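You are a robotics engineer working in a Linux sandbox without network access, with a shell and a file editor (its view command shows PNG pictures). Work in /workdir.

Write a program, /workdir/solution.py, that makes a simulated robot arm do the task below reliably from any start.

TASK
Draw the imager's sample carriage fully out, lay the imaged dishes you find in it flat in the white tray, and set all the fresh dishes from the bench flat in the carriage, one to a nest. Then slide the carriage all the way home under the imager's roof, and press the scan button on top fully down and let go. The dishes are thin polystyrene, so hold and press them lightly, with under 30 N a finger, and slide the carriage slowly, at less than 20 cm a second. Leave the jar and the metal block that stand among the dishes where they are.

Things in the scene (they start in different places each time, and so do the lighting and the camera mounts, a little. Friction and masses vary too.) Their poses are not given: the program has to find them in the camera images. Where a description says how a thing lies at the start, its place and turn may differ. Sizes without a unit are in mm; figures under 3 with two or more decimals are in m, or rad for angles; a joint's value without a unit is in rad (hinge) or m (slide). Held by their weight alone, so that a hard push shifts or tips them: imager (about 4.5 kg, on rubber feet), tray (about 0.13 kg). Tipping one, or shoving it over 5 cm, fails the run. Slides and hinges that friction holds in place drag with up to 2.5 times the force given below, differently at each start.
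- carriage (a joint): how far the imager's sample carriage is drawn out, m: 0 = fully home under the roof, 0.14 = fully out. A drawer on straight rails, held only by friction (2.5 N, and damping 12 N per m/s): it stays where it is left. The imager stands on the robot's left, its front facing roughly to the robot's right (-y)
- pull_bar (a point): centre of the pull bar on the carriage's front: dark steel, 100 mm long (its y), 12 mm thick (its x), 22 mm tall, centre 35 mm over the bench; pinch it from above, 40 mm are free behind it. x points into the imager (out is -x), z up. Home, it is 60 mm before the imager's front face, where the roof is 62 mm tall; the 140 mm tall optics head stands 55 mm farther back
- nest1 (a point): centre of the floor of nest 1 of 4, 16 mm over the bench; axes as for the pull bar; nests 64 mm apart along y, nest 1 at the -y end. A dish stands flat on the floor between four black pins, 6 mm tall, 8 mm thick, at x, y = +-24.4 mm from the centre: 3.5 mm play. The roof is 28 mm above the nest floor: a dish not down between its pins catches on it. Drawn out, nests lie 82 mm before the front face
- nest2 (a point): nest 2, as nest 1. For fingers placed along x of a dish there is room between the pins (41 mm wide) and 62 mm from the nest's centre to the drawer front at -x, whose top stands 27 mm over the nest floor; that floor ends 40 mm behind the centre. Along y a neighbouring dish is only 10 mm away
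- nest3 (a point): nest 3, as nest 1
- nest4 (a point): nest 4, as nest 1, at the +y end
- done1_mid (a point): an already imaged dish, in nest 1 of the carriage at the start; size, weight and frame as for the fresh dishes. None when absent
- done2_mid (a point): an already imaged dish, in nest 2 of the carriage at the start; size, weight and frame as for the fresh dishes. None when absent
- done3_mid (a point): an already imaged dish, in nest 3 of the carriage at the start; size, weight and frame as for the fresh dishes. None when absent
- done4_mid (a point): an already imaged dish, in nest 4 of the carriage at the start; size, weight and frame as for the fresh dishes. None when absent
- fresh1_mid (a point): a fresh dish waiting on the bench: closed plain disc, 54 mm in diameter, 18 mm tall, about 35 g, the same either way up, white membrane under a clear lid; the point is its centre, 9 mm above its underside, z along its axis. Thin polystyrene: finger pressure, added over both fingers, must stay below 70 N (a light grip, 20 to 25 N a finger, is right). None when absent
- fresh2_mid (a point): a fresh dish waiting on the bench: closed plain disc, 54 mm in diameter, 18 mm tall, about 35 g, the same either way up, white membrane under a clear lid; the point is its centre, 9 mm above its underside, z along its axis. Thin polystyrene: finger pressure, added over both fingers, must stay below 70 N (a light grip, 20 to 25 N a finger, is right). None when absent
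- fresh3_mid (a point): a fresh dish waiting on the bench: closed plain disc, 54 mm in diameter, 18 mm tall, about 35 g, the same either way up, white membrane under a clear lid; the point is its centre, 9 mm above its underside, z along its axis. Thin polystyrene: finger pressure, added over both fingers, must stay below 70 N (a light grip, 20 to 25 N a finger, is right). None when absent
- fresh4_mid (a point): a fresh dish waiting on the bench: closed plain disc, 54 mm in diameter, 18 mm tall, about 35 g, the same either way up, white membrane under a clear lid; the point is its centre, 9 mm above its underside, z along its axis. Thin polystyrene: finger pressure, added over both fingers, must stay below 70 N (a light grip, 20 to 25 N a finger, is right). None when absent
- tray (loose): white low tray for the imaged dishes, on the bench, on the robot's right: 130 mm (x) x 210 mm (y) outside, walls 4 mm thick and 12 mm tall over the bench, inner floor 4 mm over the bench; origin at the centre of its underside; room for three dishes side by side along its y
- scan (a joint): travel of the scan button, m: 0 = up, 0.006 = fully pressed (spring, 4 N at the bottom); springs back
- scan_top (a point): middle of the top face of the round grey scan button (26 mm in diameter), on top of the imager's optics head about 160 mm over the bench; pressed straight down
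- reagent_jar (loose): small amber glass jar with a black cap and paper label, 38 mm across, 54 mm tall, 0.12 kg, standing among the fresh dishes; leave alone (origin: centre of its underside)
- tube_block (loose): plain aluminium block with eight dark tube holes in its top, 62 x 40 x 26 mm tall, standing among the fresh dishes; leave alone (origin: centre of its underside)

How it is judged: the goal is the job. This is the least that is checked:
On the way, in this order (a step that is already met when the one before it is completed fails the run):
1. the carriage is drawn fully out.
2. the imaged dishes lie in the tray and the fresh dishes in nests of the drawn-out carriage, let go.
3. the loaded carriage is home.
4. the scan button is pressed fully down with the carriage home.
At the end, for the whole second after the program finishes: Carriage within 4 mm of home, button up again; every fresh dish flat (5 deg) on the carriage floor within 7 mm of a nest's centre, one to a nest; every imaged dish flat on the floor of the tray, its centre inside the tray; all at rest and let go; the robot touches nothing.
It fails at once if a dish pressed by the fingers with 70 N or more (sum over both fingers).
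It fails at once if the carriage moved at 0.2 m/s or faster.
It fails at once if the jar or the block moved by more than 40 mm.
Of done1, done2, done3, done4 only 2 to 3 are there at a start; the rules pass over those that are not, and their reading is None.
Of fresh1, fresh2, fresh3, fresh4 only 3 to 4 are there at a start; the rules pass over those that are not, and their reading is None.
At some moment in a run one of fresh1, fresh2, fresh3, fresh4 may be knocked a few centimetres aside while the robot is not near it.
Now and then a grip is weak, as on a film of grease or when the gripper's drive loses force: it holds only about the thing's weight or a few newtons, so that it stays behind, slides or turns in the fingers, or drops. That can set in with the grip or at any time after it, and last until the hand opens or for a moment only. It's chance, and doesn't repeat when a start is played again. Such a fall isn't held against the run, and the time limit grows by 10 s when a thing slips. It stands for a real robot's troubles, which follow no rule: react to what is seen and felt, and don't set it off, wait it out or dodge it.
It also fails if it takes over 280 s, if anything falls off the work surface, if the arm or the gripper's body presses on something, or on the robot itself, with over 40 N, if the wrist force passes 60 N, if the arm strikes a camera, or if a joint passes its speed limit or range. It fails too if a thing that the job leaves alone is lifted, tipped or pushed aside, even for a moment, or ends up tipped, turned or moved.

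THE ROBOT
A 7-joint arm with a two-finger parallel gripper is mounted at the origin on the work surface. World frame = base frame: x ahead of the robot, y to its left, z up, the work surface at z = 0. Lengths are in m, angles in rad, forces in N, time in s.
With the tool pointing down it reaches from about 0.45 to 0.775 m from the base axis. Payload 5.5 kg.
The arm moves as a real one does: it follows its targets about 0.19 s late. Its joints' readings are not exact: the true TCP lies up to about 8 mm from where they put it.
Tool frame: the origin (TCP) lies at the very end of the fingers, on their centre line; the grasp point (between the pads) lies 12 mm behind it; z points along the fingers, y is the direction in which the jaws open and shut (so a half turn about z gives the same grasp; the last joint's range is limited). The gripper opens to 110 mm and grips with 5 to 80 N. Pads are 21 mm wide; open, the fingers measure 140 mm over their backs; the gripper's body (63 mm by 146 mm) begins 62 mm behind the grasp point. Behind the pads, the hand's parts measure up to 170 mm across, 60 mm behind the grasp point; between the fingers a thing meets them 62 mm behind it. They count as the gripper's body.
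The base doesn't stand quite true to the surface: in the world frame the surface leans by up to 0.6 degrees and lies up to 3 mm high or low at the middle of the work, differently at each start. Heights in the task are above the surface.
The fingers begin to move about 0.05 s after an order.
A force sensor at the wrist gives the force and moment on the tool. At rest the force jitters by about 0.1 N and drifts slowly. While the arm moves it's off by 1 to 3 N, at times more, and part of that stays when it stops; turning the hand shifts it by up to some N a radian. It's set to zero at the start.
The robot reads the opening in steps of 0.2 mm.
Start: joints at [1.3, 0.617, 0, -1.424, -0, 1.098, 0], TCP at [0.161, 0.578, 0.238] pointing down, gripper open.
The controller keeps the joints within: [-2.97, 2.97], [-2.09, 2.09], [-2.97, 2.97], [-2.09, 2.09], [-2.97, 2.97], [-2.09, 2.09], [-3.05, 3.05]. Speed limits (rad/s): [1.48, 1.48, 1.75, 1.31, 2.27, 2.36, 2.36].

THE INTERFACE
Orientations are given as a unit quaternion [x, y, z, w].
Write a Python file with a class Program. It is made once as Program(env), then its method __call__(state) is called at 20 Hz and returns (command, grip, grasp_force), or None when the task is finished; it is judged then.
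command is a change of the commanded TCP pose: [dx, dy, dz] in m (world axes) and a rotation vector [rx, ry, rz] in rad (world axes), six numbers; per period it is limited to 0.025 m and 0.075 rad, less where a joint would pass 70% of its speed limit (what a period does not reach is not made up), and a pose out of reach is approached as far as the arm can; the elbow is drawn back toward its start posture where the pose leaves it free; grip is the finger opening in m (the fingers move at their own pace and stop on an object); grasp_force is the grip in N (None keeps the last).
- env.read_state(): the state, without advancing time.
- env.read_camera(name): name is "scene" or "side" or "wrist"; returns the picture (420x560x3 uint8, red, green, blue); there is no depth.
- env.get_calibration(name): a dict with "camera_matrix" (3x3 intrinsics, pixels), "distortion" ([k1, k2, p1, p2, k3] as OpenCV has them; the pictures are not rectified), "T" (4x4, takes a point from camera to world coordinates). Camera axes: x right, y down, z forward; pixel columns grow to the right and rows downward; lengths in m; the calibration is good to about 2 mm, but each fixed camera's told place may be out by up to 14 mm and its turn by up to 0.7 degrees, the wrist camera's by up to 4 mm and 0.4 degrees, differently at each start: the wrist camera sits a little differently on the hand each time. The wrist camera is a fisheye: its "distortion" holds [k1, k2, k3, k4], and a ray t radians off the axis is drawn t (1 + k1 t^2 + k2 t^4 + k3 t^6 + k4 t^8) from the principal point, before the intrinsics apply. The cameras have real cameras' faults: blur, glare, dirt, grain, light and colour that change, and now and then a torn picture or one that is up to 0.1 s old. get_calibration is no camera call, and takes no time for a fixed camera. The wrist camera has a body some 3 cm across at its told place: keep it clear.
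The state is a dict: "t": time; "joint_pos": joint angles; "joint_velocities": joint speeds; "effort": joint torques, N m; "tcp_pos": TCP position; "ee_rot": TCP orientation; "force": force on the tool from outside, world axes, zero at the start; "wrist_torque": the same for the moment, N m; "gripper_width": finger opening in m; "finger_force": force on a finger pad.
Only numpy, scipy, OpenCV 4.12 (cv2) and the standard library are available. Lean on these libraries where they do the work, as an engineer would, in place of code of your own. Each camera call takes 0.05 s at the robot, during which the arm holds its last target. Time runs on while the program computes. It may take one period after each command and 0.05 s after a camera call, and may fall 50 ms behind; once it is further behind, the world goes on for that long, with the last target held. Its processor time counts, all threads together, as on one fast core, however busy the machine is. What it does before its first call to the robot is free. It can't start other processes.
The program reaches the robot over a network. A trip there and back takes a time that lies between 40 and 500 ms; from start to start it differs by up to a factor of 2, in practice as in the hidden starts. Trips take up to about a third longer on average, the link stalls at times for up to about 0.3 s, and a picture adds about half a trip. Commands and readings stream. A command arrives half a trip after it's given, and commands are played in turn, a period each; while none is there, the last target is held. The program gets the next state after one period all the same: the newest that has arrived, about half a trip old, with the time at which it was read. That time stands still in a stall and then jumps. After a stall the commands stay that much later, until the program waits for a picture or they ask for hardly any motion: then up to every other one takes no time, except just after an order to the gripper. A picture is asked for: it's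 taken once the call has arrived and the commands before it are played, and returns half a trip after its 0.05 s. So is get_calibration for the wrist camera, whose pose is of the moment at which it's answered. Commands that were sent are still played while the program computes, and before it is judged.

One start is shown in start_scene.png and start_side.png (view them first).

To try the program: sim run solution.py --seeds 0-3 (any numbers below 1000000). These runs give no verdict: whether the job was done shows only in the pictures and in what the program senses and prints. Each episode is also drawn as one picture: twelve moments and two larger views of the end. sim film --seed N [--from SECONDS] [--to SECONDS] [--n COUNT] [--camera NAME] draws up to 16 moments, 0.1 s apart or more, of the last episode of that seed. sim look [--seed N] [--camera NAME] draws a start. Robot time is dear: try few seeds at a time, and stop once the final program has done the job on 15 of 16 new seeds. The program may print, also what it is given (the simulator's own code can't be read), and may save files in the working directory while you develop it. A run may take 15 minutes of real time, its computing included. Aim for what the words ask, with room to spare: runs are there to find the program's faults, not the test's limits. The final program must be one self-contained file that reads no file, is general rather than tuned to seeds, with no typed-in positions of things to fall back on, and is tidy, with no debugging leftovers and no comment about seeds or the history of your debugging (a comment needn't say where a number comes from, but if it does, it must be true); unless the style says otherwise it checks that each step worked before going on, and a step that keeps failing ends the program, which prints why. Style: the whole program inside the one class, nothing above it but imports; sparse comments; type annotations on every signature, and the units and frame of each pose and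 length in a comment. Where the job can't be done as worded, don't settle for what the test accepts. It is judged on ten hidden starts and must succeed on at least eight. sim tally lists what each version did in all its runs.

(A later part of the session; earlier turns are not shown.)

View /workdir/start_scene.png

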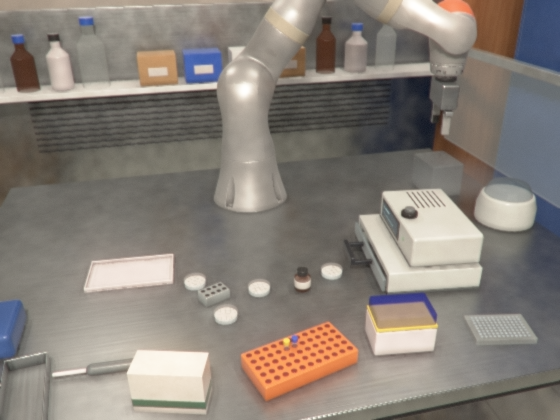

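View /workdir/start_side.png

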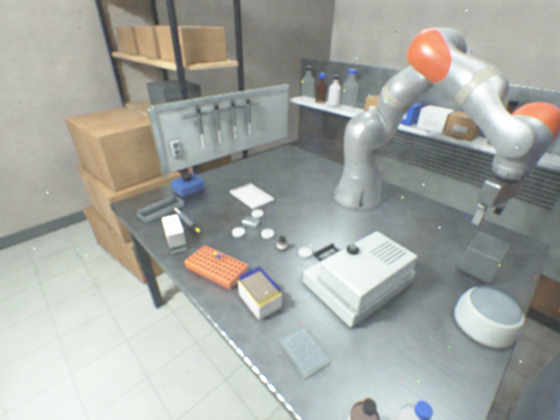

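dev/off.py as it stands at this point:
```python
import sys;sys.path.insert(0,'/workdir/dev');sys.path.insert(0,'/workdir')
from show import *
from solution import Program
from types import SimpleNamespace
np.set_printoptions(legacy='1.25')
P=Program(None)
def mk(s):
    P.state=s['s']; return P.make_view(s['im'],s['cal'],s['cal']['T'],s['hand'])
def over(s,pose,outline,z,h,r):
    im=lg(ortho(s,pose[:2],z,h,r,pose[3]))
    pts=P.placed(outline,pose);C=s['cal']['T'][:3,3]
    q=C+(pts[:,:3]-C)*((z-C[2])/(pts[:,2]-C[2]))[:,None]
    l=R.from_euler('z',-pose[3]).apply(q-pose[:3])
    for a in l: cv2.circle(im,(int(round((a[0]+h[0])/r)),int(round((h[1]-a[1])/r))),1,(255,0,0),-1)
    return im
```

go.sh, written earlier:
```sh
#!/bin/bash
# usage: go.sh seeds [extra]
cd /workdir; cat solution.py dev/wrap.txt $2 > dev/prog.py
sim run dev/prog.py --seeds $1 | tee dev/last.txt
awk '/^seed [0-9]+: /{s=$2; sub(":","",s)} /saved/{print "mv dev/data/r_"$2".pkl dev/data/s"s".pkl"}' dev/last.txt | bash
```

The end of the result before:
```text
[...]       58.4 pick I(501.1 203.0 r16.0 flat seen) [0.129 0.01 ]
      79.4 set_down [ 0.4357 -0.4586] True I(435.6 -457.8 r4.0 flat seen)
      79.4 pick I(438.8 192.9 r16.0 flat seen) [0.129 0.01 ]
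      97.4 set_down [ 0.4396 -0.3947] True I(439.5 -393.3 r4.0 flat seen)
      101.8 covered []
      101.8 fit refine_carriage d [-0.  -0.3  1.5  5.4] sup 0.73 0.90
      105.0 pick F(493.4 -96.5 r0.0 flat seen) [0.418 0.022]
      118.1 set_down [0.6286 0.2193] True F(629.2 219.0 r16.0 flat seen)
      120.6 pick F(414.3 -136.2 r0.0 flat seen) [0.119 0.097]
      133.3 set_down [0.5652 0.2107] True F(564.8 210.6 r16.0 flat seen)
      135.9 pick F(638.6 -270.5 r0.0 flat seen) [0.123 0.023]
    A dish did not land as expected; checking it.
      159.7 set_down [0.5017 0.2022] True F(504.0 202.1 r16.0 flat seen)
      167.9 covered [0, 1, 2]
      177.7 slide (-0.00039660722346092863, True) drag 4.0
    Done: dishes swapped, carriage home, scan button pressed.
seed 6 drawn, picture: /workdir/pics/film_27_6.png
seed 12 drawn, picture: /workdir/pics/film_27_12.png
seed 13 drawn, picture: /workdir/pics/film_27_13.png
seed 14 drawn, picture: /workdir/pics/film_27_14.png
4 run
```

```bash
cd /workdir; grep -B4 -A2 "did not land" dev/last.txt | cut -c1-120; cat > dev/t16.py <<'EOF'
from off import *
ims=[]
for k in map(int,sys.argv[1:]):
    sh,L=load(k); sv=[s for s in sh if s['who'][0] in('survey','look_over_bench')][:5]; P.imager=sv[0]['imager'];P.heights=sv[0]['heights']
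    v=[mk(s) for s in sv]; g=P.find_tray(v[-2:]); r=P.refine_tray(v[-1],g)
    print(k,g,r,[ (round(f.support,2),((f.pose-g)[:3]*1e3).round().tolist()) for f in [P.fit([v[-1]],P.tray_outline(),np.append(P.at(g,(x,y,0)),g[3]),(0.01,0.01,0.003,0.03),0.004) for x in(0,-.009,.009) for y in (0,-.009,.009)]])
    ims.append(over(sv[-1],r,P.tray_outline(),r[2]+0.012,(0.085,0.125),0.0006))
sheet(ims,'dev/a.png',6)
EOF
python3 dev/t16.py 0 1 3 4 5 6 10 11 12 13 14
```

View /workdir/dev/a.png

```text
      80.9 set_down [ 0.4971 -0.3385] True I(497.0 -337.2 r4.0 flat seen)
      80.9 pick I(461.3 261.2 r16.0 flat seen) [-0.149  0.01 ]
      95.8 feel 3.2s hit moved 14.9 rise 11.8 doubt 0.8
      97.8 fit measure d [-0.1  0.9 -0.   0. ] sup 0.88 1.00
    A dish did not land as expected; checking it.
      104.8 feel 5.5s hit moved 10.5 rise 22.2 doubt 0.8
      105.7 set_down [ 0.5233 -0.4637] True I(523.2 -462.8 r4.0 flat seen)
--
      135.9 pick F(638.6 -270.5 r0.0 flat seen) [0.123 0.023]
      140.6 feel 2.3s hit moved 4.0 rise 1.0 doubt 1.2
      150.2 feel 2.7s hit moved 11.5 rise 26.6 doubt 0.5
      152.2 fit measure d [ 2.3 -0.1  0.   0. ] sup 0.79 1.00
    A dish did not land as expected; checking it.
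      158.9 feel 5.6s hit moved 10.5 rise 33.5 doubt 0.5
      159.7 set_down [0.5017 0.2022] True F(504.0 202.1 r16.0 flat seen)
0 [ 0.46   -0.352   0.0076  0.1047] [ 0.4603 -0.3522  0.0048  0.0775] [(0.54, [0.0, -0.0, -3.0]), (0.51, [1.0, -12.0, -3.0]), (0.44, [-1.0, 12.0, -1.0]), (0.47, [-11.0, -0.0, -4.0]), (0.49, [-10.0, -13.0, -4.0]), (0.34, [-11.0, 11.0, -3.0]), (0.47, [12.0, 0.0, -2.0]), (0.48, [13.0, -11.0, -3.0]), (0.37, [11.0, 13.0, -1.0])]
1 [ 0.484  -0.296   0.0022  0.2618] [ 0.4841 -0.2953  0.0017  0.2792] [(0.73, [0.0, 1.0, -0.0]), (0.64, [4.0, -12.0, -0.0]), (0.59, [-3.0, 12.0, -1.0]), (0.54, [-11.0, -2.0, -1.0]), (0.46, [-7.0, -15.0, -1.0]), (0.42, [-14.0, 9.0, -1.0]), (0.56, [11.0, 4.0, -1.0]), (0.49, [15.0, -9.0, -0.0]), (0.47, [8.0, 16.0, -1.0])]
3 [ 0.458  -0.398   0.0028 -0.1047] [ 0.4581 -0.398  -0.0007 -0.1253] [(0.75, [0.0, 0.0, -4.0]), (0.66, [-2.0, -13.0, -3.0]), (0.6, [2.0, 12.0, -3.0]), (0.61, [-11.0, 2.0, -4.0]), (0.56, [-13.0, -11.0, -4.0]), (0.49, [-10.0, 14.0, -4.0]), (0.56, [12.0, -1.0, -3.0]), (0.5, [10.0, -14.0, -2.0]), (0.46, [13.0, 11.0, -3.0])]
4 [ 0.492  -0.414   0.0014 -0.2094] [ 0.4922 -0.4126  0.0034 -0.2285] [(0.79, [0.0, 1.0, 2.0]), (0.67, [-3.0, -11.0, 1.0]), (0.65, [3.0, 14.0, 1.0]), (0.52, [-11.0, 4.0, 1.0]), (0.48, [-14.0, -9.0, 1.0]), (0.48, [-8.0, 17.0, 1.0]), (0.55, [12.0, -1.0, 3.0]), (0.47, [9.0, -14.0, 2.0]), (0.43, [15.0, 10.0, 2.0])]
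5 [ 0.532  -0.246   0.0051 -0.2618] [ 0.5309 -0.2449 -0.0017 -0.2814] [(0.59, [-1.0, 1.0, -7.0]), (0.43, [-4.0, -9.0, -3.0]), (0.44, [1.0, 7.0, -0.0]), (0.49, [-12.0, 4.0, -9.0]), (0.42, [-9.0, -3.0, 9.0]), (0.36, [-6.0, 9.0, 9.0]), (0.48, [10.0, -2.0, -8.0]), (0.39, [6.0, -14.0, -8.0]), (0.35, [14.0, 10.0, -8.0])]
6 [ 0.412  -0.338   0.0074  0.    ] [ 0.4125 -0.3371  0.0071 -0.0115] [(0.7, [1.0, 1.0, -0.0]), (0.58, [0.0, -12.0, -1.0]), (0.54, [1.0, 12.0, -1.0]), (0.49, [-11.0, 1.0, -1.0]), (0.39, [-12.0, -12.0, -2.0]), (0.38, [-11.0, 13.0, -1.0]), (0.53, [12.0, 1.0, 0.0]), (0.46, [12.0, -12.0, 0.0]), (0.41, [12.0, 12.0, -0.0])]
10 [ 0.42   -0.39    0.0022  0.2618] [ 0.421  -0.3908  0.0001  0.2704] [(0.84, [1.0, -1.0, -2.0]), (0.74, [4.0, -13.0, -2.0]), (0.64, [-2.0, 11.0, -3.0]), (0.59, [-10.0, -4.0, -2.0]), (0.53, [-7.0, -16.0, -2.0]), (0.43, [-14.0, 8.0, -3.0]), (0.61, [12.0, 2.0, -2.0]), (0.54, [16.0, -10.0, -2.0]), (0.45, [9.0, 15.0, -3.0])]
11 [ 0.422 -0.376 -0.003  0.   ] [ 0.4222 -0.3782  0.0016 -0.0242] [(0.67, [0.0, -2.0, 5.0]), (0.5, [-0.0, -15.0, 5.0]), (0.51, [0.0, 10.0, 4.0]), (0.46, [-11.0, -2.0, 3.0]), (0.31, [-11.0, -14.0, 1.0]), (0.37, [-11.0, 11.0, 2.0]), (0.62, [12.0, -3.0, 3.0]), (0.47, [12.0, -15.0, 2.0]), (0.42, [12.0, 10.0, 2.0])]
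12 [ 0.504  -0.394   0.0042  0.2094] [ 0.5102 -0.4011  0.0108  0.2062] [(0.44, [3.0, 5.0, 5.0]), (0.59, [6.0, -7.0, 7.0]), (0.48, [8.0, 6.0, 17.0]), (0.25, [-5.0, 4.0, 9.0]), (0.33, [-3.0, -9.0, 7.0]), (0.25, [-5.0, 4.0, 9.0]), (0.39, [13.0, 3.0, -3.0]), (0.37, [16.0, -5.0, 7.0]), (0.35, [15.0, 8.0, 13.0])]
13 [ 0.534  -0.378   0.0044  0.    ] [ 0.5338 -0.3785  0.0048  0.0087] [(0.69, [-0.0, -0.0, 0.0]), (0.62, [0.0, -13.0, -1.0]), (0.52, [-0.0, 13.0, 3.0]), (0.48, [-11.0, -0.0, -1.0]), (0.45, [-11.0, -13.0, -2.0]), (0.32, [-12.0, 12.0, -2.0]), (0.52, [11.0, -0.0, -1.0]), (0.49, [12.0, -13.0, -2.0]), (0.35, [11.0, 12.0, -1.0])]
14 [ 0.438  -0.394   0.0018 -0.0524] [ 0.4396 -0.3947  0.0056 -0.0617] [(0.72, [2.0, -1.0, 4.0]), (0.51, [1.0, -13.0, 3.0]), (0.53, [2.0, 11.0, 3.0]), (0.6, [-10.0, -0.0, 3.0]), (0.45, [-11.0, -13.0, 2.0]), (0.45, [-9.0, 12.0, 2.0]), (0.47, [13.0, -2.0, 3.0]), (0.34, [10.0, -8.0, -13.0]), (0.42, [15.0, 11.0, 2.0])]
```

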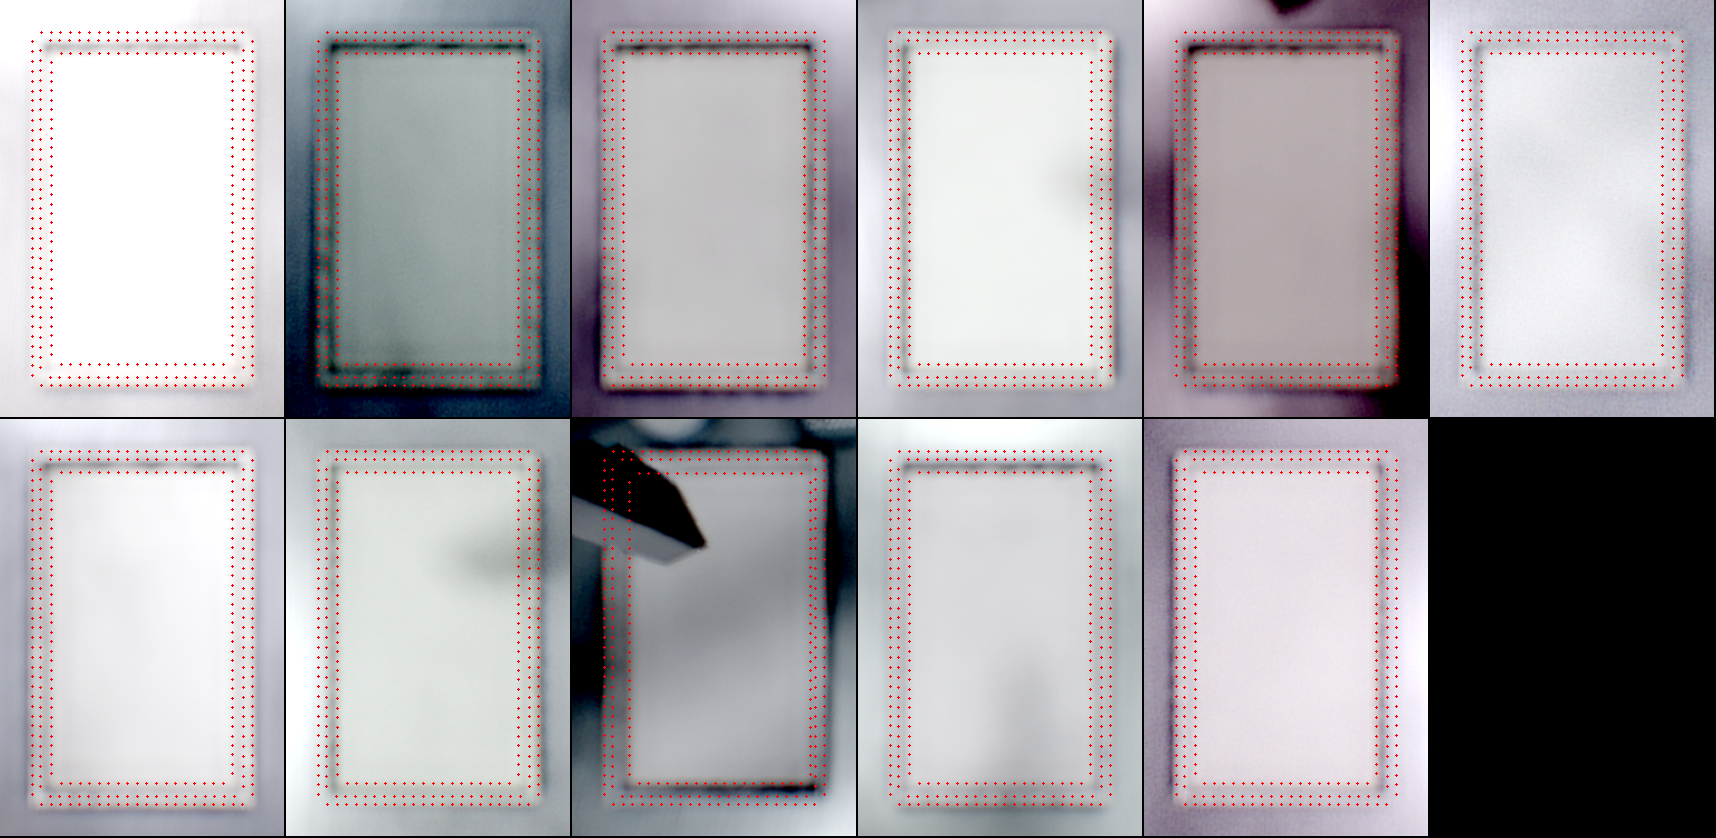

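```bash
cd /workdir; grep -A45 "^seed 14: ran" dev/last.txt | tail -22| cut -c1-120; cat > dev/t17.py <<'EOF'
from off import *
for k in (0,1,3,4,5,6,10,11,12,13,14):
    sh,L=load(k); sv=[s for s in sh if s['who'][0] in('survey','look_over_bench')][:5]; P.imager=sv[0]['imager'];P.heights=sv[0]['heights']
    v=[mk(s) for s in sv]; area=(0.25,0.80,-0.62,-0.04); o=P.tray_outline()
    out=[]
    for vs,ol in((v[2:4],o[o[:,5]>0]),(v[:4],o[o[:,5]>0]),(v[1:4],o[o[:,2]>0.01][o[o[:,2]>0.01][:,5]>0])):
        f=sum(P.edge_field(x,area,P.imager[2]+0.008) for x in vs)/len(vs)
        sc,yw=P.match(f,ol,np.radians(np.arange(-45,46,3))); pk=P.peaks(sc,area,0)
        out.append('%s %.2f %.2f'%((pk[0][0]*1e3).round(),sc[pk[0][1]],sc[pk[1][1]]))
    print(k,out)
sh,L=load(14)
ims=[]
for s in sh:
    if s['who'][0]=='look_at':
        v=mk(s);ims.append(lg(ortho(s,v.centre[:2],0.012,(0.05,0.05),0.0003)))
sheet(ims,'dev/a.png',4)
for r in L[(L[:,0]>140)&(L[:,0]<151)][::6]: print('%.2f z %.1f f %s w %.1f ff %.1f'%(r[0],r[3]*1e3,r[7:10].round(1),r[13]*1e3,r[14]))
EOF
python3 dev/t17.py
```

View /workdir/dev/a.png

```text
      77.3 feel 3.9s hit moved 17.8 rise 8.9 doubt 0.9
      79.4 fit measure d [-0.1  0.8  0.   0. ] sup 0.67 1.00
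      79.4 set_down [ 0.4357 -0.4586] True I(435.6 -457.8 r4.0 flat seen)
      79.4 pick I(438.8 192.9 r16.0 flat seen) [0.129 0.01 ]
      95.3 feel 5.1s hit moved 16.9 rise 9.6 doubt 0.8
      97.4 fit measure d [-0.1  1.4 -0.   0. ] sup 0.67 1.00
      97.4 set_down [ 0.4396 -0.3947] True I(439.5 -393.3 r4.0 flat seen)
      101.8 covered []
      101.8 fit refine_carriage d [-0.  -0.3  1.5  5.4] sup 0.73 0.90
      105.0 fit measure d [-0.6 -0.5 -0.  -0. ] sup 0.94 1.00
      105.0 pick F(493.4 -96.5 r0.0 flat seen) [0.418 0.022]
      116.2 feel 3.6s hit moved 17.2 rise 21.0 doubt 0.6
      118.1 fit measure d [ 0.6 -0.3  0.   0. ] sup 0.69 1.00
      118.1 set_down [0.6286 0.2193] True F(629.2 219.0 r16.0 flat seen)
      120.6 fit measure d [ 0.3 -0.2  0.   0. ] sup 0.98 1.00
      120.6 pick F(414.3 -136.2 r0.0 flat seen) [0.119 0.097]
      131.3 feel 3.6s hit moved 17.1 rise 20.9 doubt 0.5
      133.3 fit measure d [-0.3 -0.1  0.   0. ] sup 0.69 1.00
      133.3 set_down [0.5652 0.2107] True F(564.8 210.6 r16.0 flat seen)
      135.9 fit measure d [ 0.6 -0.5 -0.  -0. ] sup 0.96 1.00
      135.9 pick F(638.6 -270.5 r0.0 flat seen) [0.123 0.023]
      140.6 feel 2.3s hit moved 4.0 rise 1.0 doubt 1.2
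0 ['[ 460. -350.] 0.67 0.26', '[ 462. -350.] 0.66 0.17', '[ 458. -348.] 0.82 0.30']
1 ['[ 482. -296.] 0.73 0.41', '[ 484. -296.] 0.80 0.23', '[ 482. -296.] 0.72 0.41']
3 ['[ 456. -396.] 0.77 0.40', '[ 456. -394.] 0.77 0.27', '[ 458. -394.] 0.89 0.45']
4 ['[ 496. -414.] 0.74 0.33', '[ 496. -414.] 0.75 0.26', '[ 488. -416.] 0.81 0.37']
5 ['[ 532. -244.] 0.60 0.33', '[ 530. -244.] 0.73 0.30', '[ 530. -242.] 0.59 0.34']
6 ['[ 412. -336.] 0.52 0.36', '[ 416. -336.] 0.64 0.32', '[ 408. -336.] 0.64 0.41']
10 ['[ 420. -388.] 0.67 0.34', '[ 422. -386.] 0.72 0.27', '[ 418. -388.] 0.80 0.36']
11 ['[ 424. -384.] 0.46 0.30', '[ 424. -384.] 0.61 0.24', '[ 424. -388.] 0.44 0.40']
12 ['[ 634. -392.] 0.39 0.34', '[ 630. -344.] 0.32 0.28', '[ 630. -322.] 0.40 0.39']
13 ['[ 534. -378.] 0.67 0.37', '[ 532. -378.] 0.69 0.24', '[ 532. -378.] 0.75 0.36']
14 ['[ 436. -394.] 0.72 0.41', '[ 436. -392.] 0.75 0.32', '[ 440. -396.] 0.84 0.38']
140.05 z 6.3 f [-0.3  0.1 -0.1] w 70.1 ff 0.0
140.35 z 5.7 f [-0.  -0.1 -0.1] w 70.1 ff 0.0
140.65 z 5.2 f [-2.9  1.6  7.2] w 70.1 ff 3.7
140.95 z 8.8 f [-0.   0.2 -0. ] w 70.1 ff 0.0
141.25 z 9.7 f [-0.  -0.  -0.3] w 62.7 ff 0.0
141.55 z 9.7 f [-0.   0.1 -0.4] w 53.3 ff 20.0
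141.85 z 10.0 f [-0.   0.1 -1. ] w 53.3 ff 20.0
142.15 z 23.0 f [-0.3 -0.5 -1.7] w 53.3 ff 20.0
142.44 z 59.0 f [-0.3 -0.3  0.6] w 53.3 ff 20.0
142.75 z 74.2 f [-0.2  0.1 -0.4] w 53.3 ff 20.0
142.86 z 74.7 f [-0.3 -0.  -0.6] w 53.3 ff 20.0
143.35 z 74.9 f [-0.3 -0.4 -0.3] w 53.3 ff 20.0
143.65 z 74.8 f [-0.3 -0.9 -0.7] w 53.3 ff 20.0
143.95 z 74.5 f [ 0.3 -0.4 -0.9] w 53.3 ff 20.0
144.25 z 74.1 f [-0.3 -0.5 -0.6] w 53.3 ff 20.0
144.55 z 73.5 f [-0.3 -0.4 -0.8] w 53.3 ff 20.0
144.85 z 72.8 f [-0.1  0.2 -1.6] w 53.3 ff 20.0
145.15 z 72.2 f [ 0.5 -0.2 -0.8] w 53.3 ff 20.0
145.45 z 71.7 f [ 0.2  0.7 -0.7] w 53.3 ff 20.0
145.75 z 71.4 f [-0.2  0.7 -0.4] w 53.3 ff 20.0
146.04 z 71.2 f [-0.6  0.6 -0.5] w 53.3 ff 20.0
146.35 z 71.2 f [-0.9 -0.3 -0.3] w 53.3 ff 20.0
146.65 z 71.2 f [-0.1 -0.  -0.6] w 53.3 ff 20.0
146.95 z 70.9 f [-0.  -0.1  0.2] w 53.5 ff 10.0
147.25 z 50.9 f [-0.2 -0.  -0.9] w 53.5 ff 10.0
147.55 z 39.8 f [-0.2  0.  -0.7] w 53.3 ff 10.0
147.85 z 39.3 f [ 0.1  0.2 -0.4] w 53.3 ff 10.0
148.15 z 38.5 f [-0.   0.2 -0.6] w 53.3 ff 10.0
148.45 z 36.9 f [-0.1  0.2 -0.3] w 53.3 ff 10.0
148.75 z 35.4 f [ 0.   0.  -0.7] w 53.3 ff 10.0
149.05 z 33.9 f [-0.2 -0.  -0.4] w 53.3 ff 10.0
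149.35 z 32.4 f [-0.1 -0.  -0.5] w 53.3 ff 10.0
149.65 z 30.9 f [-0.1 -0.  -0.7] w 53.3 ff 10.0
149.94 z 29.4 f [-0.  -0.4 -0.4] w 53.3 ff 10.0
150.25 z 27.8 f [-1.   0.1  3.1] w 53.3 ff 10.0
150.55 z 27.7 f [-0.2 -0.2 -0.4] w 53.3 ff 10.0
150.85 z 28.2 f [-0.1 -0.1 -0.2] w 56.5 ff 0.0
```

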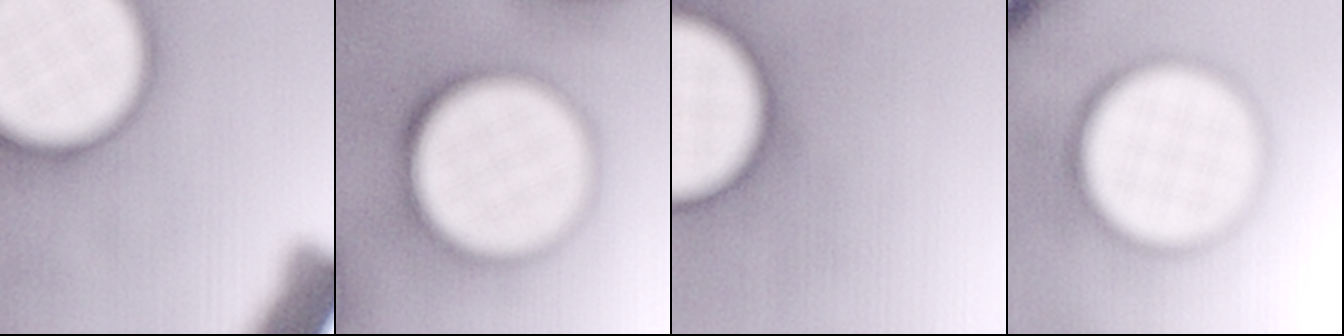

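```bash
cd /workdir && cat -n solution.py | sed -n 1,460p
```

```bash
cd /workdir && cat -n solution.py | sed -n 461,1000p
```

```bash
cd /workdir && cat dev/wrap.txt dev/go.sh dev/ed.py dev/off.py dev/drop.txt dev/t17.py; ls dev dev/data; sim tally | tail -40
```

```text
     1	from collections.abc import Generator, Iterable, Sequence
     2	from itertools import chain, product
     3	from types import SimpleNamespace
     4	from typing import Any
     5	
     6	import cv2
     7	import numpy as np
     8	from scipy.ndimage import maximum_filter
     9	from scipy.optimize import least_squares, linear_sum_assignment
    10	from scipy.spatial.transform import Rotation
    11	
    12	
    13	class Program:
    14	    """Swaps the dishes in the imager's carriage, closes it and starts the scan.
    15	
    16	    Lengths are in m, angles in rad, forces in N. Points are in the world frame, as the arm's
    17	    readings give it, unless a comment says otherwise. A pose is (x, y, z, yaw about z).
    18	    A rise is a height over the bench. The hand's yaw is the bearing from the TCP to the wrist
    19	    camera; the jaws open across it. An outline has rows of (x, y, z, the outward normal's x and y,
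    20	    +1 if it is brighter inside or -1 if darker). Steps are generators that yield one command a period.
    21	    """
    22	
    23	    UP = np.array([0.0, 0.0, 1.0])
    24	    GRID = 0.002  # m per cell of the top-down maps
    25	    BENCH = (0.20, 0.82, -0.60, 0.40)  # m, world: x and y limits of the mapped bench
    26	    SURVEY = ((0.51, 0.13), (0.62, 0.0), (0.51, -0.11), (0.58, -0.25))  # m, world: camera stations
    27	
    28	    # m, imager frame: origin on the bench under the pull bar at home, x into the imager
    29	    TRAVEL = 0.14
    30	    BAR_GRIP = 0.031
    31	    HEAD_CENTRE = (0.2, -0.001, 0.14)
    32	    BUTTON = (0.141, -0.02, 0.163)
    33	    NEST_RISE = 0.016
    34	    NESTS = tuple((-0.022, y, 0.016) for y in (-0.096, -0.032, 0.032, 0.096))  # with the carriage out
    35	    WINDOW_RADIUS = 0.0185
    36	
    37	    # m, dish frame: origin at the centre of the underside
    38	    DISH_RADIUS = 0.027
    39	    DISH_HEIGHT = 0.018
    40	    MEMBRANE_RADIUS = 0.025
    41	    MEMBRANE_HEIGHT = 0.0105
    42	    DISH_GRIP = 0.0045
    43	
    44	    TRAY_RISE = 0.004  # m
    45	    CARRY = 0.07  # m, rise of the TCP between places
    46	    OPENING = 0.07  # m, jaws around a dish
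    47	    FIRM, LIGHT = 20.0, 10.0  # N a finger
    48	
    49	    def __init__(self, env: Any) -> None:
    50	        self.env = env
    51	        self.state: dict[str, Any] = {"t": -1.0}
    52	        self.state_is_new = False
    53	        self.grip, self.grip_force = 0.11, self.FIRM  # m, N
    54	        self.heights: list[tuple[float, float, float, float]] = []  # m, world: bench x, y, z and its error
    55	        self.fixed_shift = {"scene": np.zeros(3), "side": np.zeros(3)}  # m, world: corrects the told places
    56	        self.dishes: list[SimpleNamespace] = []
    57	        self.jar: np.ndarray | None = None  # m, world x and y
    58	        self.is_open = False
    59	        self.drag = 6.5  # N, of the carriage: the most to expect until it is measured
    60	        self.pitch = self.held_pitch = 0.0  # rad, the hand's lean about the jaws' axis: now, and when it took its dish
    61	        self.steps = self.run()
    62	
    63	    def __call__(self, state: dict[str, Any]) -> tuple[np.ndarray, float, float] | None:
    64	        self.state_is_new = state["t"] > self.state["t"]
    65	        self.state = state
    66	        try:
    67	            return next(self.steps), self.grip, self.grip_force
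    68	        except StopIteration:
    69	            print("Done: dishes swapped, carriage home, scan button pressed.")
    70	        except RuntimeError as reason:
    71	            print(f"Stopped: {reason}.")
    72	        return None
    73	
    74	    # ---- the job ----
    75	
    76	    def run(self) -> Generator:
    77	        self.target = self.tcp()  # m, world: the commanded TCP
    78	        self.attitude = Rotation.from_quat(self.state["ee_rot"])
    79	        self.yaw = float(np.arctan2(*-self.attitude.as_matrix()[1::-1, 0]))
    80	        self.wrist = self.env.get_calibration("wrist")
    81	        self.mount = np.linalg.inv(self.hand()) @ self.wrist["T"]  # m, camera frame to tool frame
    82	        fixed = [self.look(name) for name in self.fixed_shift]
    83	        yield from self.find_imager()
    84	        yield from self.calibrate_wrist()
    85	        yield from self.survey(fixed)
    86	        yield from self.clear_the_way()
    87	        yield from self.open_carriage(0.0)
    88	        yield from self.unload()
    89	        yield from self.load()
    90	        yield from self.close_carriage()
    91	        yield from self.press_button()
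    92	
    93	    def find_imager(self) -> Generator:
    94	        area = (0.25, 0.80, 0.12, 0.70)  # m, world: the robot's left
    95	        centred = self.placed(self.head_outline(), np.append(np.negative(self.HEAD_CENTRE), 0))
    96	        for station in ((0.48, 0.43), (0.56, 0.45), (0.48, 0.33)):  # m, world
    97	            view = yield from self.look_from(np.array(station), 0.27, self.yaw)
    98	            score, yaws = self.match(self.edge_field(view, area, self.HEAD_CENTRE[2]), centred, np.radians(np.arange(50, 131, 2.5)))
    99	            for centre, cell in self.peaks(score, area, 0.25)[:1]:
   100	                origin = self.at(np.array([*centre, 0, yaws[cell]]), np.multiply(self.HEAD_CENTRE, (-1, -1, 0)))
   101	                fit = self.fit_head(view, np.append(origin, yaws[cell]))
   102	                if fit.support > 0.4:
   103	                    self.imager = fit.pose  # m, world
   104	                    return
   105	        raise RuntimeError("the imager was not found")
   106	
   107	    def calibrate_wrist(self) -> Generator:
   108	        """Sees the optics head twice from one place, the hand turned: the difference is the camera's mounting error."""
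   109	        for _ in range(3):
   110	            centre, hands, fits = self.at(self.imager, self.HEAD_CENTRE), [], []
   111	            for yaw in (self.yaw, -self.yaw):
   112	                view = yield from self.look_from(centre, 0.215, yaw)
   113	                hands.append(view.hand[:2, :2])
   114	                fits.append(self.fit_head(view, self.imager))
   115	            first, second = (self.at(fit.pose, self.HEAD_CENTRE) for fit in fits)
   116	            error = np.linalg.solve(hands[0] - hands[1], (first - second)[:2])  # m, tool frame
   117	            self.imager = (fits[0].pose + fits[1].pose) / 2
   118	            if min(fit.support for fit in fits) > 0.4 and np.linalg.norm(error) < 0.007:
   119	                self.mount[:2, 3] -= error
   120	                self.imager[:2] -= (hands[0] + hands[1]) @ error / 2
   121	                self.heights.append((*centre[:2], self.imager[2], 0.003))
   122	                return
   123	        raise RuntimeError("the wrist camera could not be calibrated")
   124	
   125	    def survey(self, fixed: list[SimpleNamespace]) -> Generator:
   126	        """Maps the tray, the block, the jar, the fresh dishes and the coloured clutter."""
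   127	        views = yield from self.look_over_bench()
   128	        views.append((yield from self.look_from(self.find_tray(views[-2:]), 0.15, -0.9)))
   129	        self.tray = self.refine_tray(views[-1], self.find_tray(views[-2:]))  # m, world
   130	        z = self.level(self.tray)[0]
   131	        coloured = (sum(self.coloured(view, z) for view in views) > 1).astype(np.uint8)
   132	        self.clutter = cv2.morphologyEx(coloured, cv2.MORPH_OPEN, np.ones((17, 17)))
   133	        self.block = self.find_block(views[:-1], z)  # m, world
   134	        self.dishes = [self.new_dish(xy, 0.0, False) for xy in self.spot_dishes(views)]
   135	        for name, view in zip(self.fixed_shift, fixed):
   136	            self.fixed_shift[name] = self.misplacement(view)
   137	            view.centre += self.fixed_shift[name]
   138	        self.jar = self.find_jar(views[:-1] + fixed, z)
   139	        self.clutter = cv2.morphologyEx(coloured, cv2.MORPH_OPEN, np.ones((5, 5)))
   140	        self.add_unknown(self.spot_dishes(fixed))
   141	
   142	    def clear_the_way(self) -> Generator:
   143	        """Moves aside any dish that the drawn-out carriage would hit or shut in."""
   144	        for _ in range(8):
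   145	            self.grip = 0.11
   146	            view = yield from self.look_from(self.at(self.imager, (-0.11, 0, 0)), 0.15, self.square_yaw())
   147	            self.track(self.spot_dishes([view]))
   148	            dish = next((dish for dish in self.dishes if dish.lost or not self.is_handy(dish)), None)
   149	            if dish is None:
   150	                return
   151	            if (yield from self.fetch(dish)):
   152	                yield from self.park(dish)
   153	        raise RuntimeError("the carriage's way could not be cleared")
   154	
   155	    def open_carriage(self, out: float) -> Generator:
   156	        out = yield from self.slide_to_stop(out, self.TRAVEL)
   157	        if abs(out - self.TRAVEL) > 0.01:
   158	            raise RuntimeError(f"the carriage stops {1000 * out:.0f} mm out")
   159	        self.imager[:3] = self.at(self.imager, (self.TRAVEL - out, 0, 0))
   160	        self.is_open = True
   161	
   162	    def unload(self) -> Generator:
   163	        for _ in range(3):
   164	            views = yield from self.look_over_carriage()
   165	            covered = self.covered_nests(views)
   166	            self.refine_carriage(views, covered)
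   167	            if not covered:
   168	                return
   169	            for n in covered:
   170	                dish = self.new_dish(self.nest(n), self.NEST_RISE, True)
   171	                self.measure(dish, views)
   172	                self.dishes.append(dish)
   173	            yield from self.stow_all()
   174	        raise RuntimeError("the carriage could not be emptied")
   175	
   176	    def load(self) -> Generator:
   177	        for _ in range(4):
   178	            yield from self.stow_all()
   179	            if sum(not dish.imaged for dish in self.dishes) < len(self.NESTS):
   180	                self.add_unknown(self.spot_dishes((yield from self.look_over_bench(self.SURVEY[:0:-1]))))
   181	            covered = self.covered_nests((yield from self.look_over_carriage()))
   182	            fresh = [dish for dish in self.dishes if not dish.imaged]
   183	            for dish in fresh:
   184	                if dish.stowed and self.nest_of(dish) not in covered:
   185	                    dish.stowed, dish.lost = False, True
   186	            if len(fresh) >= 3 and all(dish.stowed for dish in fresh):
   187	                return
   188	        raise RuntimeError("not all fresh dishes could be found and loaded")
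   189	
   190	    def close_carriage(self) -> Generator:
   191	        for _ in range(2):
   192	            out = yield from self.slide_to_stop(self.TRAVEL, 0.0)
   193	            if abs(out) < 0.008:
   194	                return
   195	            print("The carriage caught on its way in; checking the dishes.")
   196	            yield from self.open_carriage(out)
   197	            for dish in self.dishes:
   198	                if not dish.imaged:
   199	                    dish.stowed, dish.lost = False, True
   200	            yield from self.load()
   201	        raise RuntimeError("the carriage does not go home")
   202	
   203	    def press_button(self) -> Generator:
   204	        yaw = self.square_yaw()
   205	        for _ in range(3):
   206	            self.grip = 0.11
   207	            yield from self.move(np.append(self.target[:2], 0.215), yaw)
   208	            fit = self.fit_head((yield from self.look_from(self.at(self.imager, self.HEAD_CENTRE), 0.215, yaw)), self.imager)
   209	            top = self.at(fit.pose if fit.support > 0.4 else self.imager, self.BUTTON)
   210	            top[2] = self.level(top)[0] + self.BUTTON[2]
   211	            self.grip = 0.0
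   212	            yield from self.go(top + 0.03 * self.UP, yaw)
   213	            yield from self.go(top + 0.006 * self.UP, yaw, 0.1)
   214	            touched = yield from self.feel(-self.UP, 0.014, 0.8, 0.014)
   215	            bottom = yield from self.feel(-self.UP, 0.012, 6.0, 0.002)
   216	            yield from self.shift(self.tcp() + 0.004 * self.UP)
   217	            yield from self.go(top + 0.04 * self.UP, yaw, 0.1)
   218	            if touched is not None and bottom is not None and touched[2] - bottom[2] > 0.003:
   219	                return
   220	        raise RuntimeError("the scan button does not go down")
   221	
   222	    # ---- the carriage ----
   223	
   224	    def slide_to_stop(self, out: float, goal: float) -> Generator:
   225	        """Slides the carriage from `out` toward `goal` (m of travel) until something stops it; returns where."""
   226	        way, last_stop = (1 if goal else -1), np.inf
   227	        for _ in range(5):
   228	            out, stopped = yield from self.slide(out, goal, way)
   229	            if stopped and (abs(out - goal) < 0.008 or abs(out - last_stop) < 0.025):
   230	                return out
   231	            last_stop = out if stopped else last_stop
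   232	            print("The carriage has not reached its stop; taking the bar again.")
   233	        raise RuntimeError("the pull bar cannot be held")
   234	
   235	    def slide(self, out: float, goal: float, way: int) -> Generator:
   236	        """One pinch of the bar and one stroke; returns the travel (m) and whether a stop ended it."""
   237	        yaw, heading = self.square_yaw(), self.at(self.imager, (-way, 0, 0)) - self.imager[:3]
   238	        # Pinching a little ahead keeps the closing fingers from pressing the carriage against a stop.
   239	        bar = self.at(self.imager, (-np.clip(out + 0.003 * way, 0.003, self.TRAVEL - 0.003), self.bar_grip_offset(), 0))
   240	        bar[2] = self.level(bar)[0] + self.BAR_GRIP
   241	        self.grip, self.grip_force = 0.036, self.LIGHT
   242	        yield from self.go(bar + 0.045 * self.UP, yaw)
   243	        yield from self.go(bar, yaw, 0.1)
   244	        rest = yield from self.rest_force()
   245	        yield from self.jaws(0.006, 0.05)
   246	        if self.state["gripper_width"] < 0.009:
   247	            raise RuntimeError("the pull bar is not where it was seen")
   248	        end = self.at(self.imager, (-goal, 0, 0))
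   249	        speed, stopped, loads = 0.0, False, []  # m a period; N
   250	        while not stopped and self.state["gripper_width"] < 0.016 and (left := (end - self.target) @ heading - 0.005) > 0:
   251	            force = self.state["force"] - rest
   252	            loads.append(-force @ heading)
   253	            if len(loads) > 20:
   254	                self.drag = float(np.median(loads[8:]))
   255	            speed, stopped = min(speed + 0.0003, 0.0025, 0.0003 + left / 6), loads[-1] > self.drag + 5
   256	            # The hand yields sideways and vertically, so that it follows the rails.
   257	            yield self.step(self.target + heading * speed + 5e-6 * (force - heading * (force @ heading)), yaw)
   258	        if not stopped and self.state["gripper_width"] < 0.016:
   259	            stopped = (yield from self.feel(heading, 0.016, self.drag + 3.5, 0.016, rest)) is not None
   260	        yield from self.shift(self.target + heading * ((self.tcp() - self.target) @ heading))
   261	        out = way * float((self.tcp() - self.imager[:3]) @ heading - (self.state["gripper_width"] - 0.012) / 2)
   262	        yield from self.jaws(max(0.026, self.state["gripper_width"] + 0.004), 0.06)
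   263	        yield from self.move(self.target + 0.045 * self.UP, yaw, 0.15)
   264	        return out, stopped
   265	
   266	    def look_over_carriage(self) -> Generator:
   267	        self.grip, views = 0.11, []
   268	        stations = self.at(self.imager, [(self.NESTS[0][0], y, 0) for y in (-0.05, 0.05)])
   269	        for station in sorted(stations, key=lambda station: np.linalg.norm(station - self.target)):
   270	            views.append((yield from self.look_from(station, self.level(station)[0] + 0.095, self.square_yaw())))
   271	        return views
   272	
   273	    def window_scores(self, views: list[SimpleNamespace]) -> np.ndarray:
   274	        """An empty nest shows the dark round window in its floor: about 1 then, about 0 under a dish."""
   275	        window, z = self.ring(self.WINDOW_RADIUS, (0, 0, 0), -1), self.level(self.imager)[0] + self.NEST_RISE
   276	        score = np.max([self.match(self.edge_field(view, self.BENCH, z), window)[0] for view in views], axis=0)
   277	        return self.sample(maximum_filter(score, 9), self.at(self.imager, self.NESTS))
   278	
   279	    def covered_nests(self, views: list[SimpleNamespace]) -> list[int]:
   280	        return np.flatnonzero(self.window_scores(views) < 0.7).tolist()
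   281	
   282	    def refine_carriage(self, views: list[SimpleNamespace], covered: list[int]) -> None:
   283	        windows = [self.ring(self.WINDOW_RADIUS, self.NESTS[n], -1) for n in range(4) if n not in covered]
   284	        if not windows:
   285	            return
   286	        level = self.level(self.imager)[0]
   287	        slack = (0.005, 0.005, 0.002, 0.002) if covered else (0.005, 0.005, 0.005, 0.01)
   288	        fit = self.fit(views, np.vstack(windows), np.array([*self.imager[:2], level, self.imager[3]]), slack, 0.007)
   289	        if fit.support < 0.4:
   290	            raise RuntimeError("the nests cannot be measured")
   291	        self.imager = np.array([*fit.pose[:2], level, fit.pose[3]])
   292	        if not covered:
   293	            # The floor's height is known by touch, so what the picture differs by is the camera's error.
   294	            self.mount[2, 3] += fit.pose[2] - level
   295	
   296	    # ---- the dishes ----
   297	
   298	    def new_dish(self, xy: np.ndarray, rise: float, imaged: bool) -> SimpleNamespace:
   299	        """`xy` (m, world) and `rise` (m) place its underside; `slot` (m, world x and y) is its place in the tray."""
   300	        return SimpleNamespace(xy=xy[:2], rise=rise, imaged=imaged, slot=None, flat=True, seen=False,
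   301	                               lost=False, handled=False, stowed=False, tries=0, misses=0)
   302	
   303	    def stow_all(self) -> Generator:
   304	        """Takes the imaged dishes to the tray while there are any in hand or nest, else the fresh ones to the nests."""
   305	        imaged = any(dish.imaged and not dish.stowed for dish in self.dishes)
   306	        while waiting := [dish for dish in self.dishes if dish.imaged == imaged and not dish.stowed]:
   307	            dish = max(waiting, key=lambda dish: (dish.lost, dish.rise > 0, min(self.best_yaw(dish)[1], 0.01), dish.xy[1]))
   308	            dish.tries += 1
   309	            if dish.tries > 6:
   310	                raise RuntimeError("a dish keeps slipping or will not lie flat")
   311	            if not (yield from self.fetch(dish)):
   312	                continue
   313	            if not (dish.seen or dish.flat):
   314	                yield from self.park(dish)
   315	            elif imaged:
   316	                dish.slot = self.tray_slot(dish)
   317	                dish.stowed = yield from self.set_down(dish, dish.slot, self.TRAY_RISE, self.tray[3] - np.pi / 2)
   318	            else:
   319	                dish.stowed = yield from self.set_down(dish, self.free_nest(dish), self.NEST_RISE, self.square_yaw())
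   320	
   321	    def fetch(self, dish: SimpleNamespace) -> Generator:
   322	        """Locates the dish and picks it up; returns whether it is in the hand."""
   323	        on_bench = dish.rise == 0
   324	        if dish.lost or (on_bench and not (yield from self.look_at(dish))):
   325	            yield from self.search(dish)
   326	            if dish.lost and dish.handled:
   327	                raise RuntimeError("a dropped dish cannot be found")
   328	            if dish.lost:
   329	                self.dishes = [other for other in self.dishes if other is not dish]
   330	            if dish.lost or dish.stowed:
   331	                return False
   332	        return (yield from self.pick(dish))
   333	
   334	    def look_at(self, dish: SimpleNamespace) -> Generator:
   335	        """Measures the dish from straight above, following it if it has moved; returns whether it was seen."""
   336	        self.grip = self.OPENING
   337	        for _ in range(2):
   338	            expected = dish.xy
   339	            view = yield from self.look_from(dish.xy, self.level(dish.xy)[0] + self.CARRY + 0.005, self.best_yaw(dish)[0])
   340	            self.track(self.spot_dishes([view]))
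   341	            if np.linalg.norm(dish.xy - expected) < 0.02:
   342	                break
   343	        return self.measure(dish, [view])
   344	
   345	    def search(self, dish: SimpleNamespace) -> Generator:
   346	        """Looks for a knocked or dropped dish: close by and at any height, in its seat by touch, then all over the bench."""
   347	        print("A dish is not where it should be; looking for it.")
   348	        dish.lost, dish.seen, self.grip, views = True, False, 0.11, []
   349	        for offset in ((0.03, 0.05), (0.03, -0.05), (-0.02, 0.0)):  # m, world
   350	            station = self.clear_of_imager(dish.xy + offset)
   351	            views.append((yield from self.look_from(station, self.level(station)[0] + 0.11, self.square_yaw())))
   352	        self.track(self.spot_dishes(views))
   353	        if dish.lost and dish.handled:
   354	            self.find_perched(dish, views)
   355	            yield from self.try_seats(dish, views)
   356	        if dish.lost:
   357	            views = yield from self.look_over_bench()
   358	            self.track(self.spot_dishes(views + [self.look(name) for name in self.fixed_shift]), 0.5)
   359	        if not dish.lost and dish.rise == 0 and not (yield from self.look_at(dish)):
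   360	            dish.lost = not self.measure(dish, views)
   361	
   362	    def try_seats(self, dish: SimpleNamespace, views: list[SimpleNamespace]) -> Generator:
   363	        """If a dropped dish lies in a nest or its tray slot, or may lie there unseen in the glare, settles that by touch."""
   364	        windows = self.window_scores(views) if self.is_open else np.ones(4)
   365	        # m: world (x, y), rise, and how far above a flat lid the fingers may meet it
   366	        seats = [(self.nest(n), self.NEST_RISE, 0.009 if windows[n] < 0.35 else 0.02)
   367	                 for n in range(4) if windows[n] < 0.7 and self.is_vacant(self.nest(n), dish)]
   368	        if dish.slot is not None:
   369	            seats.append((dish.slot, self.TRAY_RISE, 0.02 if dish.lost else 0.009))
   370	        for xy, rise, clear in sorted(seats, key=lambda seat: np.linalg.norm(seat[0] - dish.xy))[:1]:
   371	            apart = np.linalg.norm(xy - dish.xy)
   372	            if (apart < 0.06) if dish.lost else (apart < 0.005 and dish.rise < rise + 0.006):
   373	                yield from self.probe(dish, xy if dish.lost else dish.xy, rise, clear)
   374	                dish.stowed = dish.flat and not dish.lost and dish.imaged == (rise == self.TRAY_RISE)
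   375	
   376	    def pick(self, dish: SimpleNamespace) -> Generator:
   377	        level, doubt = self.level(dish.xy)
   378	        base = np.append(dish.xy, level + dish.rise)
   379	        yaw, gap = self.best_yaw(dish)
   380	        unsure = not (dish.seen or dish.flat)
   381	        self.grip, self.grip_force = 0.082 if unsure else self.OPENING if gap > 0.004 else 0.063, self.FIRM
   382	        yield from self.go(np.append(dish.xy, level + self.CARRY + 0.005), yaw)
   383	        if not dish.flat or gap < 0.001:
   384	            start = 0.026 if unsure or gap < 0.001 else 0.012  # m over the dish's underside
   385	            yield from self.go(base + start * self.UP, yaw, 0.1)
   386	            yield from self.feel(-self.UP, start - self.DISH_GRIP, 2.0)
   387	            yield from self.shift(self.tcp() + 0.001 * self.UP)
   388	        elif doubt > 0.0009 or self.pitch > 0.1:
   389	            yield from self.go(base + (0.002 + 2.5 * doubt + 0.0105 * self.pitch) * self.UP, yaw, 0.12)
   390	            yield from self.touch_floor(dish.rise, 0.012 + 5 * doubt)
   391	        else:
   392	            yield from self.go(base + self.DISH_GRIP * self.UP, yaw, 0.12)
   393	        opening = self.grip
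   394	        for _ in range(3):
   395	            yield from self.jaws(0.044, 0.07)
   396	            if not self.is_holding() or self.state["finger_force"] > self.FIRM / 2:
   397	                break
   398	            print("The grip feels weak; gripping again.")
   399	            yield from self.jaws(opening, 0.07)
   400	        dish.handled, self.held_pitch = dish.handled or self.is_holding(), self.pitch
   401	        steps = self.move(np.append(self.way_out(dish), self.target[2] + 0.002), yaw, 0.05)
   402	        return (yield from self.while_holding(dish, chain(steps, self.lift())))
   403	
   404	    def set_down(self, dish: SimpleNamespace, xy: np.ndarray, rise: float, yaw: float) -> Generator:
   405	        """Carries the held dish to a floor `rise` m over the bench and lets go; returns whether it lies flat there."""
   406	        level, doubt = self.level(xy)
   407	        over = np.append(xy, level + self.CARRY)
   408	        if not (yield from self.while_holding(dish, chain(self.move(over, yaw, 0.3, self.detour(dish, over)), self.go(over, yaw)))):
   409	            return False
   410	        # The quick part ends high enough for the fingers to clear the dish, should it drop out on the way.
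   411	        start = self.DISH_HEIGHT + 0.003 + 2 * doubt  # m, fingertips over the floor
   412	        self.grip_force = self.LIGHT
   413	        steps = chain(self.go(np.append(xy, level + rise + start), yaw, 0.12),
   414	                      self.feel(-self.UP, start - 0.001 + 2.5 * doubt, 2.0, start - 0.002 - 2.5 * doubt - 0.0105 * self.pitch))
   415	        if not (yield from self.while_holding(dish, steps)):
   416	            return False
   417	        landed = self.tcp()[2]
   418	        yield from self.shift(self.tcp() + 0.0004 * self.UP)
   419	        yield from self.jaws(0.066, 0.07)
   420	        if doubt > 0.0015:
   421	            yield from self.touch_floor(rise, 0.03)
   422	        early = landed - self.level(xy)[0] - rise - self.DISH_GRIP
   423	        self.held_pitch = 0.0
   424	        yield from self.go(np.append(xy, level + self.CARRY), yaw, 0.15)
   425	        dish.xy, dish.rise, dish.seen = xy, rise, False
   426	        self.measure(dish, [self.look()])
   427	        dish.flat = dish.flat and abs(early) < 0.0025 and np.linalg.norm(dish.xy - xy) < 0.0055
   428	        if not dish.flat:
   429	            print("A dish did not land as expected; checking it.")
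   430	            dish.lost = True
   431	            if rise > 0 and (dish.seen or early < 0.01):
   432	                yield from self.probe(dish, dish.xy, rise, 0.009)
   433	            dish.misses += not dish.flat
   434	        return dish.flat
   435	
   436	    def park(self, dish: SimpleNamespace) -> Generator:
   437	        """Sets the held dish down on a free patch of the bench."""
   438	        room = self.room(dish, True)
   439	        spots = np.dstack(np.indices(room.shape)[::-1]) * self.GRID + self.BENCH[::2]
   440	        radius = np.linalg.norm(spots, axis=2)
   441	        allowed = (radius > 0.46) & (radius < 0.68) & (spots[..., 1] > self.tray[1]) & (spots[..., 1] < self.imager[1] - 0.1)
   442	        merit = np.minimum(room, 0.065) - 0.05 * np.linalg.norm(spots - self.target[:2], axis=2) + allowed
   443	        dish.xy, dish.rise = spots[np.unravel_index(merit.argmax(), merit.shape)], 0.0
   444	        yield from self.set_down(dish, dish.xy, 0.0, self.best_yaw(dish)[0])
   445	
   446	    def probe(self, dish: SimpleNamespace, xy: np.ndarray, rise: float, clear: float) -> Generator:
   447	        """Feels for the dish's lid over a floor `rise` m high, from `clear` m above, to learn whether it is there and flat."""
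   448	        level, doubt = self.level(xy)
   449	        lid = np.append(xy, level + rise + self.DISH_HEIGHT)
   450	        self.grip = 0.0
   451	        yield from self.go(np.append(xy, level + self.CARRY), self.yaw)
   452	        yield from self.go(lid + (clear + 2 * doubt) * self.UP, self.yaw, 0.1)
   453	        contact = yield from self.feel(-self.UP, clear + 0.003 + 4 * doubt, 1.5)
   454	        yield from self.shift(self.tcp() + 0.005 * self.UP)
   455	        if contact is not None:
   456	            proud = contact[2] - lid[2] - 0.0105 * self.pitch
   457	            dish.xy, dish.lost, dish.flat = xy, False, proud < max(0.002, 2 * doubt)
   458	            dish.rise = rise + (0 if dish.flat else proud / 2)
   459	        yield from self.lift()
   460
```

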